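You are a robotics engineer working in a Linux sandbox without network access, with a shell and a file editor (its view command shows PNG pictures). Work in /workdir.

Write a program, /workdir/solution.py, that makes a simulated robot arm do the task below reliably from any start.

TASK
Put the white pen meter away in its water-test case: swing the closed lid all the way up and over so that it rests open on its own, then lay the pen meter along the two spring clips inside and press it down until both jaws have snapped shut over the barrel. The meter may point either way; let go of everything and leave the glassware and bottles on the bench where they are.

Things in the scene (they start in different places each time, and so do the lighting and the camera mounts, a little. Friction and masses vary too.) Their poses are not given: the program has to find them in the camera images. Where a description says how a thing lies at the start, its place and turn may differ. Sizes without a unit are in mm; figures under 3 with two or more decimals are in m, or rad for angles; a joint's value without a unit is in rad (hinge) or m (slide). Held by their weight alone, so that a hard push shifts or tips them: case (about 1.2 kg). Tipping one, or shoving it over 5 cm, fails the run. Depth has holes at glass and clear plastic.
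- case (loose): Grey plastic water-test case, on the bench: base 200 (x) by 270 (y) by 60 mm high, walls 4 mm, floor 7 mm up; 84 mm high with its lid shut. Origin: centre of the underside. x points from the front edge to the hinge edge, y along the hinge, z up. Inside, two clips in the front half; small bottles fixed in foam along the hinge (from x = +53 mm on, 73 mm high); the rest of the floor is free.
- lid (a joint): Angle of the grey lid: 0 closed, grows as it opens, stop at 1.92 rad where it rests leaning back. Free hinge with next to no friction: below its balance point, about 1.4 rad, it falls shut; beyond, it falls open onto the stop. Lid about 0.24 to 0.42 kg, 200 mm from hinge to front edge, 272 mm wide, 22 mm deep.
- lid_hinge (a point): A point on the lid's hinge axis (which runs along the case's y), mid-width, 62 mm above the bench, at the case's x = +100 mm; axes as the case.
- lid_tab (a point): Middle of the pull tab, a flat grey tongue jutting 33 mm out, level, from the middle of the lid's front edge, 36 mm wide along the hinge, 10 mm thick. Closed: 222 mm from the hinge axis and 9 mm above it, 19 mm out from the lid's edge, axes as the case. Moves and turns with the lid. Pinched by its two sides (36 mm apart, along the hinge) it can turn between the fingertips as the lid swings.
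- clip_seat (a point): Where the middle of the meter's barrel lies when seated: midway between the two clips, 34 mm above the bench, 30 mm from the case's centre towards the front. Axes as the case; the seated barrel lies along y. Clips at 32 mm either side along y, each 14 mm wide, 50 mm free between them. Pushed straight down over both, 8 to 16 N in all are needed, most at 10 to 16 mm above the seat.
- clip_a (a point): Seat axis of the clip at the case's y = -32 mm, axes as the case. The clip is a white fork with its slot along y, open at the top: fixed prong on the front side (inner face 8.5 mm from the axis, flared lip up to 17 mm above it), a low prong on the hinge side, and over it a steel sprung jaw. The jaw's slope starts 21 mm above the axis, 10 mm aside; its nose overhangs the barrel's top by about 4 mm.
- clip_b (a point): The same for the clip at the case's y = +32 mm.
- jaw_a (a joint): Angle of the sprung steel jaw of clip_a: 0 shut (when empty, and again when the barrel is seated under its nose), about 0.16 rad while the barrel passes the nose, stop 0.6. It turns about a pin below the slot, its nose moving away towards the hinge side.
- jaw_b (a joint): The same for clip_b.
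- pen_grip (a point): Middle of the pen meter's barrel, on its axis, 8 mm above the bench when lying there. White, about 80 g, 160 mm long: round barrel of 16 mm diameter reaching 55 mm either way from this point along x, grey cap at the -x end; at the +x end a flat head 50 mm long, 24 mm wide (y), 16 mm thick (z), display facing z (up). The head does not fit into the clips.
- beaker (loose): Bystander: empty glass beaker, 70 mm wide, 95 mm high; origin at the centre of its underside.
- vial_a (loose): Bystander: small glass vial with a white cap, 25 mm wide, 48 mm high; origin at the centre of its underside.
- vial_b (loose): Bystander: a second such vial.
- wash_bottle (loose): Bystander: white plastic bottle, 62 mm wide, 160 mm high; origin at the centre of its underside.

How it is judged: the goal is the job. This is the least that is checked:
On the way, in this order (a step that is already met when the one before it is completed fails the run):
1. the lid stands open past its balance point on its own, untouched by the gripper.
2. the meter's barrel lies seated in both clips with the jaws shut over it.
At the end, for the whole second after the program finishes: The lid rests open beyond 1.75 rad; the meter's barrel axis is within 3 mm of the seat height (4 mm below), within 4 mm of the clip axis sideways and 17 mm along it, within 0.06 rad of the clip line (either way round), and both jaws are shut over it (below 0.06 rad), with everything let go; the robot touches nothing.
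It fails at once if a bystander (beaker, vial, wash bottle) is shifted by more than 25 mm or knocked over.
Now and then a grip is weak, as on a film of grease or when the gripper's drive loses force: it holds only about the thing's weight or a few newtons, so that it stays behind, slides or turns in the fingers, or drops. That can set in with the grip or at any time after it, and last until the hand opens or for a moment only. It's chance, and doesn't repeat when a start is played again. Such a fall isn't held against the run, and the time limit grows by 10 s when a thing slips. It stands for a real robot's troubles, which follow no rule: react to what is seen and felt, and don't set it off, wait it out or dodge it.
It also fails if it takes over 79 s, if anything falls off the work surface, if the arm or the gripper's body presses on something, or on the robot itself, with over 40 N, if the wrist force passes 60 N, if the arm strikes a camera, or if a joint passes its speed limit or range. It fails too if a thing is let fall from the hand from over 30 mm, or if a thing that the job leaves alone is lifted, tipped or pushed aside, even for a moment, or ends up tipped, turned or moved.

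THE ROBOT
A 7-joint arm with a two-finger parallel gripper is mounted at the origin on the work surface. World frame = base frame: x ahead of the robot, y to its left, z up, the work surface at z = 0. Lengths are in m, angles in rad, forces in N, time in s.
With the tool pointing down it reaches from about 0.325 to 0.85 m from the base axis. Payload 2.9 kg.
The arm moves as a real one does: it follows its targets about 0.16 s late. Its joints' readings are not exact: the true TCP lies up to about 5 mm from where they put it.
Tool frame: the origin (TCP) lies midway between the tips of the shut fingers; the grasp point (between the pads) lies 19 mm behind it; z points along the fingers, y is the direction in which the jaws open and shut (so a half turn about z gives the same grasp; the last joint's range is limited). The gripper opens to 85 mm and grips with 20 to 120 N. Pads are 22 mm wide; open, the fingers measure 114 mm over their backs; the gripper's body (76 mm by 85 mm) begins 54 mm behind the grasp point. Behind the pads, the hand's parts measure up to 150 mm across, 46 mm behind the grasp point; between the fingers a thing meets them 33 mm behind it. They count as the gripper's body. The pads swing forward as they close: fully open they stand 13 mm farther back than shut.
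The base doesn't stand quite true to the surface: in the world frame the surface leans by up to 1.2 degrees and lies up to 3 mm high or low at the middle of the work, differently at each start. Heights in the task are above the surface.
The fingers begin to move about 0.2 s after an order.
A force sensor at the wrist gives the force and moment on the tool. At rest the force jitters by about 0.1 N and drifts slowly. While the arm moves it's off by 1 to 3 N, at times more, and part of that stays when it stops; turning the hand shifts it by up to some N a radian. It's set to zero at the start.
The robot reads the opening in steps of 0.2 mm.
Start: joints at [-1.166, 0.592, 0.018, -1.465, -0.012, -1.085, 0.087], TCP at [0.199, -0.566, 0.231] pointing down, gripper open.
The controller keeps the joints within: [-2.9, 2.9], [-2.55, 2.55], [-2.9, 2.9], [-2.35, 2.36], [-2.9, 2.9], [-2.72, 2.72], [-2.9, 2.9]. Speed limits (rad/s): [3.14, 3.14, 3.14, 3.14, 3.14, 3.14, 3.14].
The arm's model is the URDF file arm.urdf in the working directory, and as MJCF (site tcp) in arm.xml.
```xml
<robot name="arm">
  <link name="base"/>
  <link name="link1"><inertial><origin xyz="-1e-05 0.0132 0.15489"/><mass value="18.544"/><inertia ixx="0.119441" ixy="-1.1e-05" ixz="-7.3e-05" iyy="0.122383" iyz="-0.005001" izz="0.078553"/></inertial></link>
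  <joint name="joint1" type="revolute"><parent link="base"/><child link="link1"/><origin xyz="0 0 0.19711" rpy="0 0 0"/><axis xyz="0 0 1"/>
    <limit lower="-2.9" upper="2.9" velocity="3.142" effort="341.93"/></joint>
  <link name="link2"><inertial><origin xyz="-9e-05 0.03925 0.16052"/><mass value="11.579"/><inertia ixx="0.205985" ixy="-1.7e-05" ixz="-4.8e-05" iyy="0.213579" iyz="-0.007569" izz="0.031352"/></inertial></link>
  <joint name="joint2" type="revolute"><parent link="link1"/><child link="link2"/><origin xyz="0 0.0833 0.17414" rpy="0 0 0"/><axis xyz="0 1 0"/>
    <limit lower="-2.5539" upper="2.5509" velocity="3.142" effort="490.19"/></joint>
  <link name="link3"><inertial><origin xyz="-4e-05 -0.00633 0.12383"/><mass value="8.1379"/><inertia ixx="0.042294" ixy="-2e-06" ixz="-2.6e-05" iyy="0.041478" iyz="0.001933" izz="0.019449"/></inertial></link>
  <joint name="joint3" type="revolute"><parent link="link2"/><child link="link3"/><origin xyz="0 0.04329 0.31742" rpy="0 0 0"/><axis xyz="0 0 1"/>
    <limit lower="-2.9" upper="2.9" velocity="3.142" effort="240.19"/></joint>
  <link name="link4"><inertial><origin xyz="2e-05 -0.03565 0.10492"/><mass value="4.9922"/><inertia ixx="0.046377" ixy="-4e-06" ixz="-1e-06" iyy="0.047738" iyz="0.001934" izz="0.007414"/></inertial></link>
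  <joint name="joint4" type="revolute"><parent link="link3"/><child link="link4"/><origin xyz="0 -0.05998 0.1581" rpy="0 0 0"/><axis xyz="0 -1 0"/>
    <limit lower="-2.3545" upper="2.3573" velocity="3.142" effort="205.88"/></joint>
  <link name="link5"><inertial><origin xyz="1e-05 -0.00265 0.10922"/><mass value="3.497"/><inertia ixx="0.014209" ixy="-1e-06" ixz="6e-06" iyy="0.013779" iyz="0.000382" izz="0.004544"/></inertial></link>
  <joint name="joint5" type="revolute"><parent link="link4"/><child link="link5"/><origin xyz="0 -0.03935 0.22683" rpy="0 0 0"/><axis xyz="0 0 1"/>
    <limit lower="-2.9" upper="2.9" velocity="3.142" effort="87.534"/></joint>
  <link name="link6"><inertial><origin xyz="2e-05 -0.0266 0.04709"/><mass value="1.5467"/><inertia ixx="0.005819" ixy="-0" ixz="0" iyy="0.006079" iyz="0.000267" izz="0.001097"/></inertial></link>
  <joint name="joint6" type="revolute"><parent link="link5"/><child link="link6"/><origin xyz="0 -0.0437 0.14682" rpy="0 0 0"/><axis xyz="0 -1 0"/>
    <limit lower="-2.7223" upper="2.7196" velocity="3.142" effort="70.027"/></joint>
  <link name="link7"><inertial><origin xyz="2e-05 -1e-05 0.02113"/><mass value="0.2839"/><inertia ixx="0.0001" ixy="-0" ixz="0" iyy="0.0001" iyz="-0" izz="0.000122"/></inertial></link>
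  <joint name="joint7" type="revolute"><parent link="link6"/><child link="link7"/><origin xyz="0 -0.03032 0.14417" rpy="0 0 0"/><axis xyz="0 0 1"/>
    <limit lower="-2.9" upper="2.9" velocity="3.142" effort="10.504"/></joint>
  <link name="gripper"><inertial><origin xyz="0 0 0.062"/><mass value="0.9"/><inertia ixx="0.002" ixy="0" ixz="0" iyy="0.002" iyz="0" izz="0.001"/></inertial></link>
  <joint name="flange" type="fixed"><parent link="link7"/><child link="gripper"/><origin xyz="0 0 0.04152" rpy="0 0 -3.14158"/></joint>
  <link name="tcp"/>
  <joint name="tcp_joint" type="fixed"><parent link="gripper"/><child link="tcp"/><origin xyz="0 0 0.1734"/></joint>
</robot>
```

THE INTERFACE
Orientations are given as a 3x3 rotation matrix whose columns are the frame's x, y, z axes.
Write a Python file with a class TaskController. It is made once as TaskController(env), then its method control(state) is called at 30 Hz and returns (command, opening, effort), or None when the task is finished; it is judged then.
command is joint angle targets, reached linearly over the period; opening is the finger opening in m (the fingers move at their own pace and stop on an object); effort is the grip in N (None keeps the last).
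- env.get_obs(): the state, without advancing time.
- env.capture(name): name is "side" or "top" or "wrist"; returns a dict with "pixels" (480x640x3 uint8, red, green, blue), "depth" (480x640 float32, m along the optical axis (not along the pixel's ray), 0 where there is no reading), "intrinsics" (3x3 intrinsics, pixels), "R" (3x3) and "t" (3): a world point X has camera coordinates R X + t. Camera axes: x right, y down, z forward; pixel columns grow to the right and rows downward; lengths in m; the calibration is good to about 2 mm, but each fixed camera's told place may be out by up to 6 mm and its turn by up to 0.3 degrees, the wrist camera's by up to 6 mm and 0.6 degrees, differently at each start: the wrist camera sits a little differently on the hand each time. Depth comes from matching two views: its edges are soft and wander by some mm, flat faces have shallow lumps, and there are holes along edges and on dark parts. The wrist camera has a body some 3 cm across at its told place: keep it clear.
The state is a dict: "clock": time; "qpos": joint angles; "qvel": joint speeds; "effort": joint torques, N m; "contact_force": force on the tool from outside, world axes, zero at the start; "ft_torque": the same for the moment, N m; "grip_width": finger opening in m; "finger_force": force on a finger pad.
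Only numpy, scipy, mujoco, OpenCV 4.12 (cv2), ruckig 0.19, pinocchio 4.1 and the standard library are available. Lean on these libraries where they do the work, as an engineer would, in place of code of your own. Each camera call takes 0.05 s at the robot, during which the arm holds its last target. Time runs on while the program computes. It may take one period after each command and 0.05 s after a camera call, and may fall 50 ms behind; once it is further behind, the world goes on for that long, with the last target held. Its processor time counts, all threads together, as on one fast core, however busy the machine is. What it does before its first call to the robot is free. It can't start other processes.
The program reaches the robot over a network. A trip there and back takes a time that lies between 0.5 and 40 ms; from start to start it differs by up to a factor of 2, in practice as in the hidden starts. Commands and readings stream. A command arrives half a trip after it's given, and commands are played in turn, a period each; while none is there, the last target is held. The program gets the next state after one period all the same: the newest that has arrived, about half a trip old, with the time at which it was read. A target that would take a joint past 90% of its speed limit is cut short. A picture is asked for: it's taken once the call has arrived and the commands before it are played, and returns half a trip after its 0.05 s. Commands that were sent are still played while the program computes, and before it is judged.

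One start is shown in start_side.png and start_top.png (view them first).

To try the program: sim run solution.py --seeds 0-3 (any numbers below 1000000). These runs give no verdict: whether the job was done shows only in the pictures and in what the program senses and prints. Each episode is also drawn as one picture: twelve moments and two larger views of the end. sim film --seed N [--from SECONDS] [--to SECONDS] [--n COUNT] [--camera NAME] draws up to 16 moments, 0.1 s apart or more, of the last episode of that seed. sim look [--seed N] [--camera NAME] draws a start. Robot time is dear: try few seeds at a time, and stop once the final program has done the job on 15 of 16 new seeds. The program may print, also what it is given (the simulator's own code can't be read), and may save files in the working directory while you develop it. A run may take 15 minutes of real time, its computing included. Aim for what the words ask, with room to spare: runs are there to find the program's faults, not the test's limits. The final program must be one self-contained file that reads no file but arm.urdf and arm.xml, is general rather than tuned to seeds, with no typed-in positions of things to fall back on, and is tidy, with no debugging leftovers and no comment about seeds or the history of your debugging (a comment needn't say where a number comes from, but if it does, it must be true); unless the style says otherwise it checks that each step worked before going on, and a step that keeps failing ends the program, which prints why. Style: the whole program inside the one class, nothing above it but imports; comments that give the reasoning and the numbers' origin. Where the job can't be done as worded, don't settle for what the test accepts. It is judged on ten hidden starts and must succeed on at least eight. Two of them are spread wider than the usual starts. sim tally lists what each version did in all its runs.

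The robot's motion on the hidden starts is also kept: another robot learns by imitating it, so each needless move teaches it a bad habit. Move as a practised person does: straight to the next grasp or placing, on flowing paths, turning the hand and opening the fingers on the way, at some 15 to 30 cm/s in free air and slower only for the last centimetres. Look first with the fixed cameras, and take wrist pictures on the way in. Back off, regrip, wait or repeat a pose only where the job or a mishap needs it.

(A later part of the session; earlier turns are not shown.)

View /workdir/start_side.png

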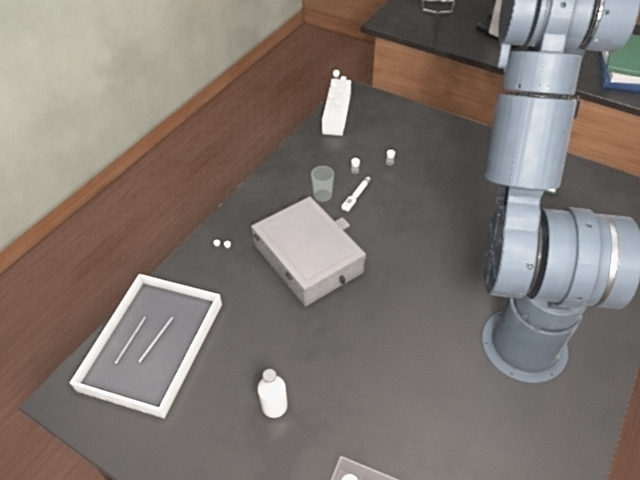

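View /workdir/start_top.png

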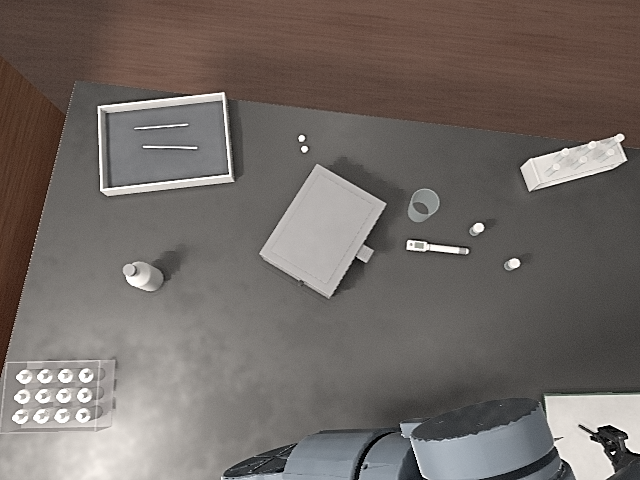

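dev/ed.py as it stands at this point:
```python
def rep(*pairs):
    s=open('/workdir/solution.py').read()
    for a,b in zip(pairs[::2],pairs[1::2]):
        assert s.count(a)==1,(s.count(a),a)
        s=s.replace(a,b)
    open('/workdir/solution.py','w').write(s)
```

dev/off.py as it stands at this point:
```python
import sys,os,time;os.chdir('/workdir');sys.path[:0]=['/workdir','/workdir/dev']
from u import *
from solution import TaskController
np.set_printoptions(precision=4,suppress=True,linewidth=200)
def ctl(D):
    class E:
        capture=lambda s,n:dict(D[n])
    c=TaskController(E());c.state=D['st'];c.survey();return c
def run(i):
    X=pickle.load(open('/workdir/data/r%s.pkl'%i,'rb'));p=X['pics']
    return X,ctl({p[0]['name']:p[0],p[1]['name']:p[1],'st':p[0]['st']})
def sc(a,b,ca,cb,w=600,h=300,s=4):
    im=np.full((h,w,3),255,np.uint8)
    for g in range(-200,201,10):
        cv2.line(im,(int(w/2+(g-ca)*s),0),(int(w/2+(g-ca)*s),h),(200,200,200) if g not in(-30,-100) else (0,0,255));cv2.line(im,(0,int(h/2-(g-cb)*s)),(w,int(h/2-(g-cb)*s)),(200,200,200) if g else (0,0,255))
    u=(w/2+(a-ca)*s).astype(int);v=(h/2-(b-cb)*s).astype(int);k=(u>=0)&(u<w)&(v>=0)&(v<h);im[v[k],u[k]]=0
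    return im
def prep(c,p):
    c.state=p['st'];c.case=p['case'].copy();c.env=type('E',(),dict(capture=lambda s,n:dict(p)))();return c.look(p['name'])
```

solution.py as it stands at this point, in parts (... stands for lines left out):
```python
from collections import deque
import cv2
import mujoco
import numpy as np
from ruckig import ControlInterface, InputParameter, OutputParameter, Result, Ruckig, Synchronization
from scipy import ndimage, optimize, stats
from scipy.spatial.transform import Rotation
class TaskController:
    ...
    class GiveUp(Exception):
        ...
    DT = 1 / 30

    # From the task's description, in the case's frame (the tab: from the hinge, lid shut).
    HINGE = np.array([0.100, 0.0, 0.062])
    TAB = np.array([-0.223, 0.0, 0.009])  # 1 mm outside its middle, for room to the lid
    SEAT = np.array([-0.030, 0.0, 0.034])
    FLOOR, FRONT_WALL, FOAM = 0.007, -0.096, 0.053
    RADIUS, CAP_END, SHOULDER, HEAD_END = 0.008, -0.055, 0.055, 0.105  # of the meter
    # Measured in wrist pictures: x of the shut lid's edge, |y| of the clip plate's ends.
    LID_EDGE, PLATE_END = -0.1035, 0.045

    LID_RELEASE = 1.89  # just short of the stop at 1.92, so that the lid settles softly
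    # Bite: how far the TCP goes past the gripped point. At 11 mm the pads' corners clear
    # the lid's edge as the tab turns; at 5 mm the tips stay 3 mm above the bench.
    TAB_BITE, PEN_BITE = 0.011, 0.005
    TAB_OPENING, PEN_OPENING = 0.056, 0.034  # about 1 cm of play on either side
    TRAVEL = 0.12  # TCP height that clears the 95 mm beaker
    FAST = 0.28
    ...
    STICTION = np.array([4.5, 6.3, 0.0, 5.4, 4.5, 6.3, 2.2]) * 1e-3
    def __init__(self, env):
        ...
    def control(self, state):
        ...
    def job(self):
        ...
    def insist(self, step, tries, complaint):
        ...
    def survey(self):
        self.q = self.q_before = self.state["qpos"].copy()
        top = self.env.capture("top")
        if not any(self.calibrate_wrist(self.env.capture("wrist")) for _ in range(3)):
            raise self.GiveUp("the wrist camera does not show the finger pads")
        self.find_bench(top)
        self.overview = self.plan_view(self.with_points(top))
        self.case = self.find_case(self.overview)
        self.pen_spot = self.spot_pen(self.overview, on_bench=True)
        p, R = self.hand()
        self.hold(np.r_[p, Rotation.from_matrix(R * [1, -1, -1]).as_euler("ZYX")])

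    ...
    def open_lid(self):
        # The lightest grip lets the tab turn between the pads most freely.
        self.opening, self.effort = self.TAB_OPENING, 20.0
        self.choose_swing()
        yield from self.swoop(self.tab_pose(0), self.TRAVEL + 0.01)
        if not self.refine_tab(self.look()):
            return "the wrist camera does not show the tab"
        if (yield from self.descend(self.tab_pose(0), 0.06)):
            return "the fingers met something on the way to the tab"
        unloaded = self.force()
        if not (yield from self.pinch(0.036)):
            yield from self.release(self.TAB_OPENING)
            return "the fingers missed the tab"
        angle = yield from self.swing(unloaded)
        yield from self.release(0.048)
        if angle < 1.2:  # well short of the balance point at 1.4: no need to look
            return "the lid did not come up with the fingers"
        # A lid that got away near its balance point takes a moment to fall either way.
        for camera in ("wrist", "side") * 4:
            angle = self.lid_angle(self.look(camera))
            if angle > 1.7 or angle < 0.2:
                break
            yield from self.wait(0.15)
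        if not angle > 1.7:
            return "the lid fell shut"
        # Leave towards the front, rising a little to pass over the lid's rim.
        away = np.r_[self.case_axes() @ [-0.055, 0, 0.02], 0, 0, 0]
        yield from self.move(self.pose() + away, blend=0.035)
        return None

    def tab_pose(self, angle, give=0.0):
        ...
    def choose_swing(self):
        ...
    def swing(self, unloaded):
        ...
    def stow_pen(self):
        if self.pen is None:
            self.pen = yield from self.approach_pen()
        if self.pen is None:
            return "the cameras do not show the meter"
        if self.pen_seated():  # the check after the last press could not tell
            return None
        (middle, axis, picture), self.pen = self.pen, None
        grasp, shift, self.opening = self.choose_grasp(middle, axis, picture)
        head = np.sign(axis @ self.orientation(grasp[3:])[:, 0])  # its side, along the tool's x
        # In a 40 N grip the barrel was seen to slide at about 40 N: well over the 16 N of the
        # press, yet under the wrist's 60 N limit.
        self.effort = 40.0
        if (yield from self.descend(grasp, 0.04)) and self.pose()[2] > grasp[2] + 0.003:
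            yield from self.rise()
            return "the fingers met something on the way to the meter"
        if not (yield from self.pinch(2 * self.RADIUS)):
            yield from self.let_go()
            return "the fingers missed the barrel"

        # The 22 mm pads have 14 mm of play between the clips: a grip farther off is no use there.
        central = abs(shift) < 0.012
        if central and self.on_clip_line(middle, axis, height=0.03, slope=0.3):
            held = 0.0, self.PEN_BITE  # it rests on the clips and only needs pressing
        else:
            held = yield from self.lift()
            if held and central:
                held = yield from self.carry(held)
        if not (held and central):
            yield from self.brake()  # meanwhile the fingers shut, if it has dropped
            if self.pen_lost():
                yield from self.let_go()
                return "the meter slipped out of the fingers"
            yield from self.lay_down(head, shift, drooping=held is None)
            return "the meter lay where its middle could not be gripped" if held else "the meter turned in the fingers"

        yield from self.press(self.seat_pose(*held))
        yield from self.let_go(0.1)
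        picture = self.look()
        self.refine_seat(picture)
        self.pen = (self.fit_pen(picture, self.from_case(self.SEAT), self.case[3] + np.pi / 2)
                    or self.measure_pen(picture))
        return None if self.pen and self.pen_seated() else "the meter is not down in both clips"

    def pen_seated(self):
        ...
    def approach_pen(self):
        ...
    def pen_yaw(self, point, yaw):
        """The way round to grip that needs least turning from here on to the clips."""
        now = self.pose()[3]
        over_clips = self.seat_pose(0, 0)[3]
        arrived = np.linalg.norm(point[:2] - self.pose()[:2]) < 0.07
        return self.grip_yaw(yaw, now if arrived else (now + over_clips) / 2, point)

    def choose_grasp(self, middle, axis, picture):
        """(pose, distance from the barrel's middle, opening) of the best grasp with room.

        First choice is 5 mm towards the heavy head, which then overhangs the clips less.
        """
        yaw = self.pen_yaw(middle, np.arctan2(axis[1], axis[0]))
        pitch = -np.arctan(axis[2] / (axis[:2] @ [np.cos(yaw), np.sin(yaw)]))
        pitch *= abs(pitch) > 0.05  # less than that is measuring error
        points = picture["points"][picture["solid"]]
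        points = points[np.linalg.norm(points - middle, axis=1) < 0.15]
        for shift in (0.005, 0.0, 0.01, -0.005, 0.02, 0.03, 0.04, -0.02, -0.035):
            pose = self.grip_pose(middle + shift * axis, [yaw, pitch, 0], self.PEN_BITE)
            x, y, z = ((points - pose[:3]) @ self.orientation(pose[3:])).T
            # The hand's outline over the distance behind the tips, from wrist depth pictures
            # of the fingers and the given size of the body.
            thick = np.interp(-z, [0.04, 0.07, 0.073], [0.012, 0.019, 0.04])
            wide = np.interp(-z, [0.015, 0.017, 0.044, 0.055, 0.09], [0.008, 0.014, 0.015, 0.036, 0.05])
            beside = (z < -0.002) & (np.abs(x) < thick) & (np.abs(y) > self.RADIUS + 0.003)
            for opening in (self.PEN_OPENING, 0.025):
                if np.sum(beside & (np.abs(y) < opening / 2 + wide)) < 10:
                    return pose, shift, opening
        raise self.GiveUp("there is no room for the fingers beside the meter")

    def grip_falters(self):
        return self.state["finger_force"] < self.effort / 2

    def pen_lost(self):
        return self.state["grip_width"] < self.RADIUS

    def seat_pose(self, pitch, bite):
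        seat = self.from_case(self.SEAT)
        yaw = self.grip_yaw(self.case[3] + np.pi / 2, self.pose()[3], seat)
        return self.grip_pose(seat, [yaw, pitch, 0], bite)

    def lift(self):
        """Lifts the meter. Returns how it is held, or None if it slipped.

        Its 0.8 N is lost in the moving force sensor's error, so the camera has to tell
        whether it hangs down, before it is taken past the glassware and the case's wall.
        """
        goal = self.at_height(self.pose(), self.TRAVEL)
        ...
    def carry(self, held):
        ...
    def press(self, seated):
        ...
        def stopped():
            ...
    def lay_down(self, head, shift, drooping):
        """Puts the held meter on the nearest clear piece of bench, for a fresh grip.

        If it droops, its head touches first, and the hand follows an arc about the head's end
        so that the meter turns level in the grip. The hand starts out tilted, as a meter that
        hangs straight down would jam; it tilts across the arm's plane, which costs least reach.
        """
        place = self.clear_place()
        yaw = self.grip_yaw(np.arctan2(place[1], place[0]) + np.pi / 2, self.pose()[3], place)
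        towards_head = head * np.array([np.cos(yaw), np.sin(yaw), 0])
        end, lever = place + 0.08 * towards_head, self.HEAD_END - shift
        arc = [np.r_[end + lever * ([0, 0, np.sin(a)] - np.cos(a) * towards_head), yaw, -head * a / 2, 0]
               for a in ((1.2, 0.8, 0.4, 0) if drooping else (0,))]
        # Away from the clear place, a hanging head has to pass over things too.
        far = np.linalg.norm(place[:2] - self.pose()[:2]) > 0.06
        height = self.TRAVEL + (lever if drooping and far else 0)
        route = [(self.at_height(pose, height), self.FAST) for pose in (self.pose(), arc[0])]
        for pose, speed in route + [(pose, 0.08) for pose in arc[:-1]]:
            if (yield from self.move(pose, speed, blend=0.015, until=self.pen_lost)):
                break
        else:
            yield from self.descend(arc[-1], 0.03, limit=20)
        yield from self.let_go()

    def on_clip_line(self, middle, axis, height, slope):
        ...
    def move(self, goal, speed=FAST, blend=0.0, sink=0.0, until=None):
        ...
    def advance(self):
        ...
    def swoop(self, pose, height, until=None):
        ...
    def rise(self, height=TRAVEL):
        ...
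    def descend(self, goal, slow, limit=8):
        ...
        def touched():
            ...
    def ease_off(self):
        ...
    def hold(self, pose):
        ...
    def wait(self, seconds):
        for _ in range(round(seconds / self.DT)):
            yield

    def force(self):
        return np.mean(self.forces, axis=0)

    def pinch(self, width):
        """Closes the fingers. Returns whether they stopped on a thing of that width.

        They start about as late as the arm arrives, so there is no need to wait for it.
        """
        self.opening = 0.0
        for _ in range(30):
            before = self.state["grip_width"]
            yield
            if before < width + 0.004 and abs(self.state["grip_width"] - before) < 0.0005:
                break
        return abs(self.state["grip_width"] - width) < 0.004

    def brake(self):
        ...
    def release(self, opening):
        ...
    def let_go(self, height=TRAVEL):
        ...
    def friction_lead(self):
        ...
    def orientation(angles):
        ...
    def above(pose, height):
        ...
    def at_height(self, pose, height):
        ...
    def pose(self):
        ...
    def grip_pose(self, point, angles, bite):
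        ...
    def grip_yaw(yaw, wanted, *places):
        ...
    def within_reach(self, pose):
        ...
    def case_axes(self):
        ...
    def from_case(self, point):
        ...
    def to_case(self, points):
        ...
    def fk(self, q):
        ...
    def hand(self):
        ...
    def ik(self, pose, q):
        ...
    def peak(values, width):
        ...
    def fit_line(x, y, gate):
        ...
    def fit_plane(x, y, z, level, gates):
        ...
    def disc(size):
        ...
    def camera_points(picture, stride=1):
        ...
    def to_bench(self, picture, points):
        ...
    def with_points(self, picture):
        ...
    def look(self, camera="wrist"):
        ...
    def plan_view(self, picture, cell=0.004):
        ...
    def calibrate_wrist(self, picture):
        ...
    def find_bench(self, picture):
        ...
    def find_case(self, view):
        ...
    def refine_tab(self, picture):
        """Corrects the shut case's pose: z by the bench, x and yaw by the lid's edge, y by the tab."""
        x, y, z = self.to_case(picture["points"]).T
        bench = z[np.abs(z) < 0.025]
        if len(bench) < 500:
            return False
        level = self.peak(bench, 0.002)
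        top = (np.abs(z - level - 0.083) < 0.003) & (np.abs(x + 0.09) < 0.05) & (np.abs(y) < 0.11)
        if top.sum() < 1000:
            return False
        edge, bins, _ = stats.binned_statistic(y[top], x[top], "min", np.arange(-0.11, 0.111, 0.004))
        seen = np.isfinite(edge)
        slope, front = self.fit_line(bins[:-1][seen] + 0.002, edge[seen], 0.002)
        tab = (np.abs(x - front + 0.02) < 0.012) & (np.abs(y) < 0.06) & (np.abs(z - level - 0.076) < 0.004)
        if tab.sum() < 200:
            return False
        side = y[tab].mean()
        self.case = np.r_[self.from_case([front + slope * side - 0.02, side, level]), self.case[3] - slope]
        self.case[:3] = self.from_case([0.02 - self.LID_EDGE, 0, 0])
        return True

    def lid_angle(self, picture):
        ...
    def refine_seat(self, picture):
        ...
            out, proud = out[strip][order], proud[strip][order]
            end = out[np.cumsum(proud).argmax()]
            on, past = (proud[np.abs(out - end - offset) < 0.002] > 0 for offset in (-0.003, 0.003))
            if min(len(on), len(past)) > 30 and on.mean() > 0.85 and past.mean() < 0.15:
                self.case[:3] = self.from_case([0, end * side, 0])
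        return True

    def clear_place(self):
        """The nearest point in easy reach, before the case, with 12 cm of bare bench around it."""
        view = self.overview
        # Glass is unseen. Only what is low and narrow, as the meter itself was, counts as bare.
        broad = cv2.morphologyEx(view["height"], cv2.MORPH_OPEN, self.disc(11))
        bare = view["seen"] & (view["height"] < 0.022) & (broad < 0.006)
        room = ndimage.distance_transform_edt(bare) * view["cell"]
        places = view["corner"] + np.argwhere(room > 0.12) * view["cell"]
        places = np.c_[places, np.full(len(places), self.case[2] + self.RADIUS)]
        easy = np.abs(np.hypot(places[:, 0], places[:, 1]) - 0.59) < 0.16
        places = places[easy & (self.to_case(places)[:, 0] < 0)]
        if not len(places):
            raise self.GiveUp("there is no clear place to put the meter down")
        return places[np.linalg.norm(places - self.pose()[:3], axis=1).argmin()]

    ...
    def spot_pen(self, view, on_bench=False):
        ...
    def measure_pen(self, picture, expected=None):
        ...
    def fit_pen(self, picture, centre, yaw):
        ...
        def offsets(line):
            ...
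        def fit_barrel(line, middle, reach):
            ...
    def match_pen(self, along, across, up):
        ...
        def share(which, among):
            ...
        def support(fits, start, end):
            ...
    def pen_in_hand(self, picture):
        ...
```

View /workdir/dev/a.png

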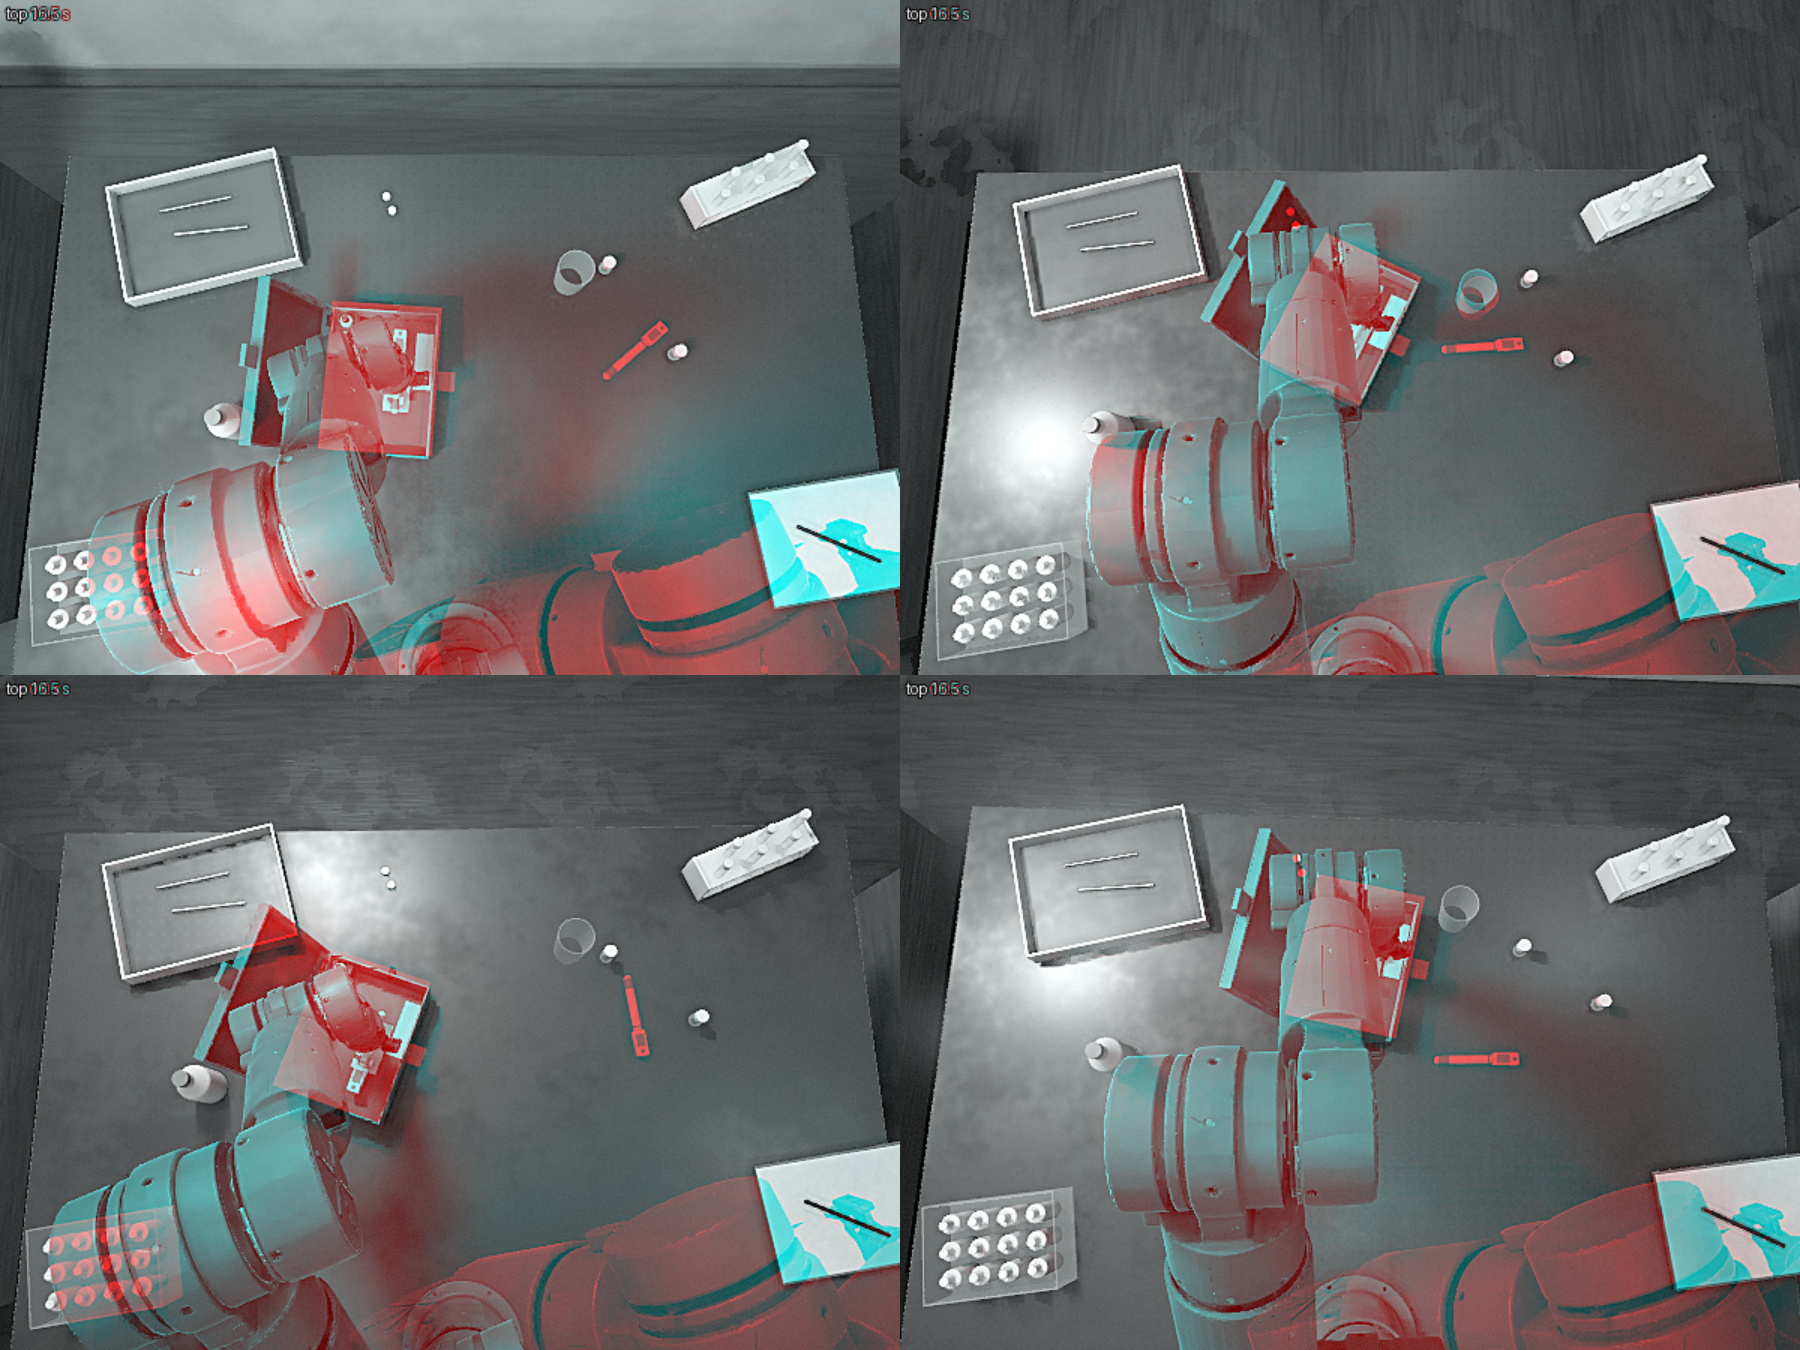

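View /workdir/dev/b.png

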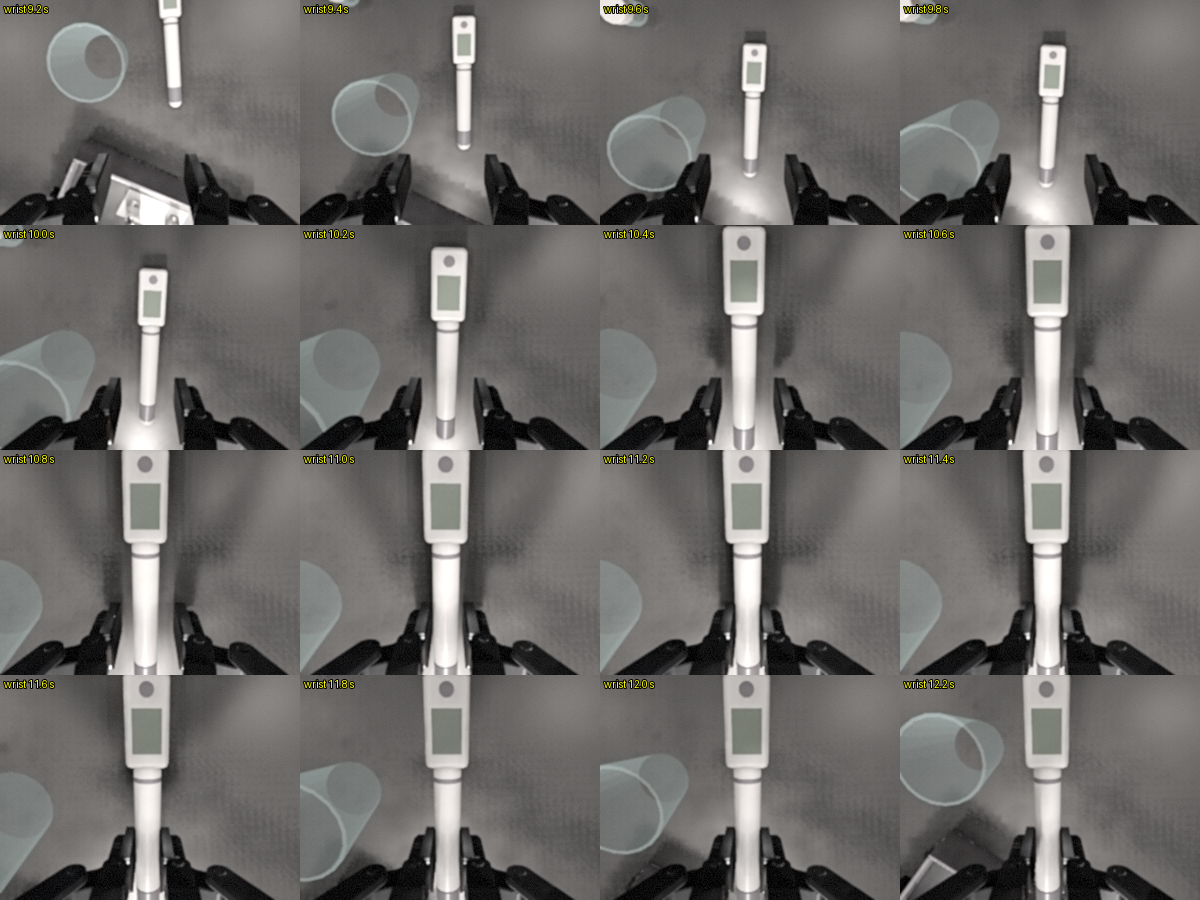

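```bash
cd /workdir; python - <<'E'
import sys;sys.path.insert(0,'dev')
from ed import rep
s=open('solution.py').read()
def cut(a,b,new):
    global s
    i=s.index(a);j=s.index(b,i);s=s[:i]+new+s[j:]
cut("    def choose_grasp","    def grip_falters",'''    def choose_grasp(self, middle, axis, picture):
        """(pose, distance from the barrel's middle, opening) of the best grasp with room.

        First choice is 5 mm towards the heavy head, which then overhangs the clips less.
        The beaker cannot stand beside both the head and the cap, so one of those is free of it.
        """
        yaw = self.pen_yaw(middle, np.arctan2(axis[1], axis[0]))
        pitch = -np.arctan(axis[2] / (axis[:2] @ [np.cos(yaw), np.sin(yaw)]))
        pitch *= abs(pitch) > 0.05  # less than that is measuring error
        points = np.r_[picture["points"][picture["solid"]], self.beaker_rim]
        points = points[np.linalg.norm(points - middle, axis=1) < 0.2]
        for margin in (0.006, 0.0):
            for shift in (0.005, 0.0, 0.01, -0.005, 0.02, 0.035, -0.02, -0.035, 0.08):
                pose = self.grip_pose(middle + shift * axis, [yaw, pitch, 0], self.PEN_BITE)
                half = self.RADIUS if shift < self.SHOULDER else self.HEAD_WIDTH / 2
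                x, y, z = ((points - pose[:3]) @ self.orientation(pose[3:])).T
                beside = (z < -0.002) & (np.abs(y) > half + 0.003)
                for play in (0.009, 0.0045):
                    if self.in_hands_way(x[beside], y[beside], -z[beside], half + play, margin) < 10:
                        return pose, shift, 2 * (half + play)
        raise self.GiveUp("there is no room for the fingers beside the meter")

    @staticmethod
    def in_hands_way(x, y, back, half_opening, margin):
        """How many points, in the tool frame and `back` behind the tips, the hand would meet.

        The fingers' outline is from wrist depth pictures, continued to the knuckles' given
        150 mm; the body's size is given.
        """
        x, y = np.abs(x) - margin, np.abs(y) - margin
        thick = np.interp(back, [0.04, 0.07], [0.012, 0.019])
        wide = half_opening + np.interp(back, [0.015, 0.017, 0.044, 0.055, 0.09], [0.008, 0.014, 0.015, 0.036, 0.055])
        fingers = (x < thick) & (y < np.minimum(wide, 0.075))
        return np.sum(fingers | ((back > 0.073) & (x < 0.038) & (y < 0.043)))

''')
cut("    def clear_place",'        """The nearest point','''    # ---------------------------------------------------------------- finding free space

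    def find_beaker(self, picture):
        """Points on the beaker's rim, if it is in view. Being glass, it shows as a hole in the depth."""
        radius, height = 0.035, 0.095
        holes = (picture["depth"] == 0).astype(np.float32)
        # Candidates: the pixels among many holes, taken to lie at half the beaker's height.
        eye = self.to_bench(picture, np.zeros(3))
        rays = self.camera_points(dict(picture, depth=np.ones_like(holes)))[cv2.blur(holes, (25, 25)) > 0.3]
        rays = self.to_bench(picture, rays) - eye
        feet = eye + rays * (height / 2 - eye[2]) / rays[:, 2:] - [0, 0, height / 2]
        feet = feet[np.linalg.norm(feet, axis=1) < 1.0]

        def rings(r, count, heights):
            turn, z = (grid.ravel() for grid in np.meshgrid(np.arange(count) * 2 * np.pi / count, heights))
            return np.c_[r * np.cos(turn), r * np.sin(turn), z]

        def share_in_holes(r):
            wall = feet[:, None] + rings(r, 16, [0.005, height / 2, height - 0.005]) - eye
            u, v, w = np.moveaxis(wall @ (picture["intrinsics"] @ picture["R"] @ self.bench_R).T, 2, 0)
            return ndimage.map_coordinates(holes, [v / w, u / w], order=1).mean(axis=1)

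        # Its wall lies in the hole all round, whereas much of a wider one would not.
        scores = share_in_holes(radius - 0.002) - share_in_holes(radius + 0.008)
        if scores.max(initial=0) < 0.3:
            return np.empty((0, 3))
        return feet[scores.argmax()] + rings(radius + 0.003, 720, [height])  # wider by a pixel's doubt

    def clear_place(self):
''')
open('solution.py','w').write(s)
rep("0.008, -0.055, 0.055, 0.105  # of the meter\n","0.008, -0.055, 0.055, 0.105  # of the meter\n    HEAD_WIDTH = 0.024\n",
"        self.pen_spot = self.spot_pen(self.overview","        self.beaker_rim = self.find_beaker(top)\n        self.pen_spot = self.spot_pen(self.overview",
'''        side = y[tab].mean()
''','''        side, before = y[tab].mean(), self.case[:3]
''','''        self.case[:3] = self.from_case([0.02 - self.LID_EDGE, 0, 0])
''','''        self.case[:3] = self.from_case([0.02 - self.LID_EDGE, 0, 0])
        self.beaker_rim += self.case[:3] - before  # the top camera errs alike for both
''',
"self.pinch(0.036)","self.pinch(0.036, 0.036)",
'''self.pinch(2 * self.RADIUS)):
            yield from self.let_go()
            return "the fingers missed the barrel"''','''self.pinch(2 * self.RADIUS, 2 * self.RADIUS if shift < self.SHOULDER else self.HEAD_WIDTH)):
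            yield from self.let_go()
            return "the fingers missed their place on the meter"''',
'''    def pinch(self, width):
        """Closes the fingers. Returns whether they stopped on a thing of that width.''','''    def pinch(self, least, most):
        """Closes the fingers. Returns whether they stopped on a thing of such a width.''',
"before < width + 0.004","before < most + 0.004",
'''return abs(self.state["grip_width"] - width) < 0.004''','''return least - 0.004 < self.state["grip_width"] < most + 0.004''',
'''        place = self.clear_place()
''','''        place, lever = self.clear_place(), self.HEAD_END - shift
        if shift > self.SHOULDER:  # held by the head, it is the cap end that would hang
            head, lever = -head, shift - self.CAP_END
''',"        end, lever = place + 0.08 * towards_head, self.HEAD_END - shift\n","        end = place + 0.08 * towards_head\n")
from off import *
src=open('solution.py').read().replace("        if scores.max(initial=0) < 0.3:","        self.sc=scores.max(),scores[np.linalg.norm(feet-feet[scores.argmax()],axis=1)>.06].max(initial=0),len(feet)\n        if scores.max(initial=0) < 0.3:")
import off;ns={};exec(src,ns);off.TaskController=ns['TaskController'];T=[]
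for i in range(20):
    D=load(i);c=ctl(D);t=time.time();c.find_beaker(D['top']);t=time.time()-t;p=D['top'];print(i,np.array(c.sc),c.beaker_rim.mean(0),'%.3f'%t)
    u=((c.beaker_rim@c.bench_R.T+c.bench_p)@p['R'].T+p['t'])@p['intrinsics'].T;u=u[:,:2]/u[:,2:];o=u.mean(0).astype(int)-30
    im=cv2.resize(p['pixels'][o[1]:o[1]+60,o[0]:o[0]+60,::-1],None,fx=5,fy=5);cv2.polylines(im,[((u-o+.5)*5).astype(np.int32)],True,(0,0,255));T.append(im)
cv2.imwrite('dev/v.png',np.vstack([np.hstack(T[i:i+5]) for i in range(0,20,5)]))
for sd in(0,1,2,3,7,8,9,10,11,12,13,14,17,18,19,20,21,6):
    X,c=run(sd);P=X['pics'];c0=c.case.copy();p=prep(c,P[4]);off_=c.case[:3]-c0[:3];c.beaker_rim+=off_;pen=c.measure_pen(p);t=time.time();g=c.choose_grasp(*pen)[1:];t=time.time()-t
    e=pen[0]+.025*pen[1]-c.pen_spot[0]
    p=prep(c,P[-1]);pen=c.fit_pen(p,c.from_case(c.SEAT),c.case[3]+np.pi/2)
    print(sd,g,'%.3f'%t,'top err',e[:2]*1000,'after',(e-off_)[:2]*1000,pen and c.choose_grasp(*pen)[1:])
E
```

View /workdir/dev/v.png

```text
0 [    0.4821     0.3671 10625.    ] [ 0.7557 -0.1812  0.095 ] 0.071
1 [    0.5143     0.3878 10234.    ] [ 0.7459 -0.2371  0.095 ] 0.068
2 [   0.4593    0.4233 8961.    ] [ 0.7193 -0.187   0.095 ] 0.056
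3 [    0.4584     0.3937 11744.    ] [ 0.7346 -0.1983  0.095 ] 0.072
4 [    0.4789     0.3875 10534.    ] [ 0.7403 -0.1516  0.095 ] 0.064
5 [   0.4745    0.3984 9045.    ] [ 0.7277 -0.169   0.095 ] 0.054
6 [    0.4893     0.3872 10928.    ] [ 0.7208 -0.1795  0.095 ] 0.067
7 [    0.4553     0.3792 10853.    ] [ 0.7375 -0.2193  0.095 ] 0.070
8 [    0.4566     0.3813 11633.    ] [ 0.7365 -0.2204  0.095 ] 0.075
9 [    0.459      0.3886 11166.    ] [ 0.7278 -0.1894  0.095 ] 0.072
10 [    0.4507     0.4099 11200.    ] [ 0.6899 -0.1785  0.095 ] 0.072
11 [    0.4468     0.3778 12016.    ] [ 0.7769 -0.212   0.095 ] 0.076
12 [    0.4913     0.4055 10588.    ] [ 0.7573 -0.1847  0.095 ] 0.073
13 [    0.4691     0.3691 10537.    ] [ 0.7608 -0.1944  0.095 ] 0.065
14 [    0.4551     0.3926 11759.    ] [ 0.7896 -0.2318  0.095 ] 0.068
15 [    0.4805     0.3831 11332.    ] [ 0.7694 -0.196   0.095 ] 0.064
16 [    0.4881     0.3807 10650.    ] [ 0.7196 -0.1683  0.095 ] 0.066
17 [    0.4836     0.3926 10721.    ] [ 0.7204 -0.1852  0.095 ] 0.061
18 [    0.4722     0.3839 10622.    ] [ 0.7567 -0.2372  0.095 ] 0.065
19 [    0.472      0.3943 11074.    ] [ 0.6979 -0.1326  0.095 ] 0.076
0 (0.005, 0.034) 0.005 top err [-0.0637 -0.0582] after [10.2713 -2.3643] (0.005, 0.034)
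1 (0.005, 0.034) 0.005 top err [ 4.1676 -7.7511] after [ 5.1069 -3.7244] (0.005, 0.034)
2 (0.005, 0.034) 0.004 top err [-8.375   0.7302] after [ 2.4922 -1.7799] (0.005, 0.034)
3 (0.005, 0.034) 0.004 top err [-3.2317  8.0251] after [ 5.1034 -1.5093] (0.005, 0.034)
7 (0.005, 0.034) 0.004 top err [-6.1117  4.9185] after [2.5451 3.9426] (0.005, 0.034)
8 (0.005, 0.034) 0.004 top err [0.3885 7.4226] after [5.7983 1.8233] (0.005, 0.034)
9 (0.005, 0.034) 0.004 top err [-8.0486 -4.4218] after [ 4.8125 -2.5861] (0.005, 0.034)
10 (0.005, 0.034) 0.004 top err [ 2.4365 -1.8763] after [ 7.3381 -1.5217] (0.005, 0.034)
11 (0.005, 0.034) 0.004 top err [5.122  2.0004] after [ 2.4589 -1.3534] (0.005, 0.034)
12 (0.005, 0.034) 0.004 top err [ 0.7606 -3.7561] after [ 5.5282 -0.1764] (0.005, 0.034)
13 (0.005, 0.034) 0.003 top err [-16.4191  -3.5607] after [-2.2885 -0.2794] (0.005, 0.034)
14 (0.005, 0.034) 0.004 top err [-2.2849 -3.1025] after [ 5.8108 -1.0797] (0.005, 0.034)
17 (0.005, 0.034) 0.004 top err [ 3.277  -6.7072] after [ 2.5506 -4.966 ] (0.005, 0.034)
18 (0.005, 0.034) 0.006 top err [-7.5728 -1.1274] after [0.2233 0.6793] (0.005, 0.034)
19 (0.005, 0.034) 0.003 top err [-13.6482   0.6797] after [-1.4402  7.812 ] None
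20 (0.005, 0.034) 0.004 top err [-2.4149  9.4594] after [5.0696 5.0998] (0.005, 0.034)
21 (0.005, 0.034) 0.003 top err [-8.0042 -5.2782] after [ 2.7282 -3.9176] (0.005, 0.034)
6 (0.005, 0.034) 0.004 top err [0.2503 1.9728] after [ 5.8164 -2.3423] (0.005, 0.034)
```

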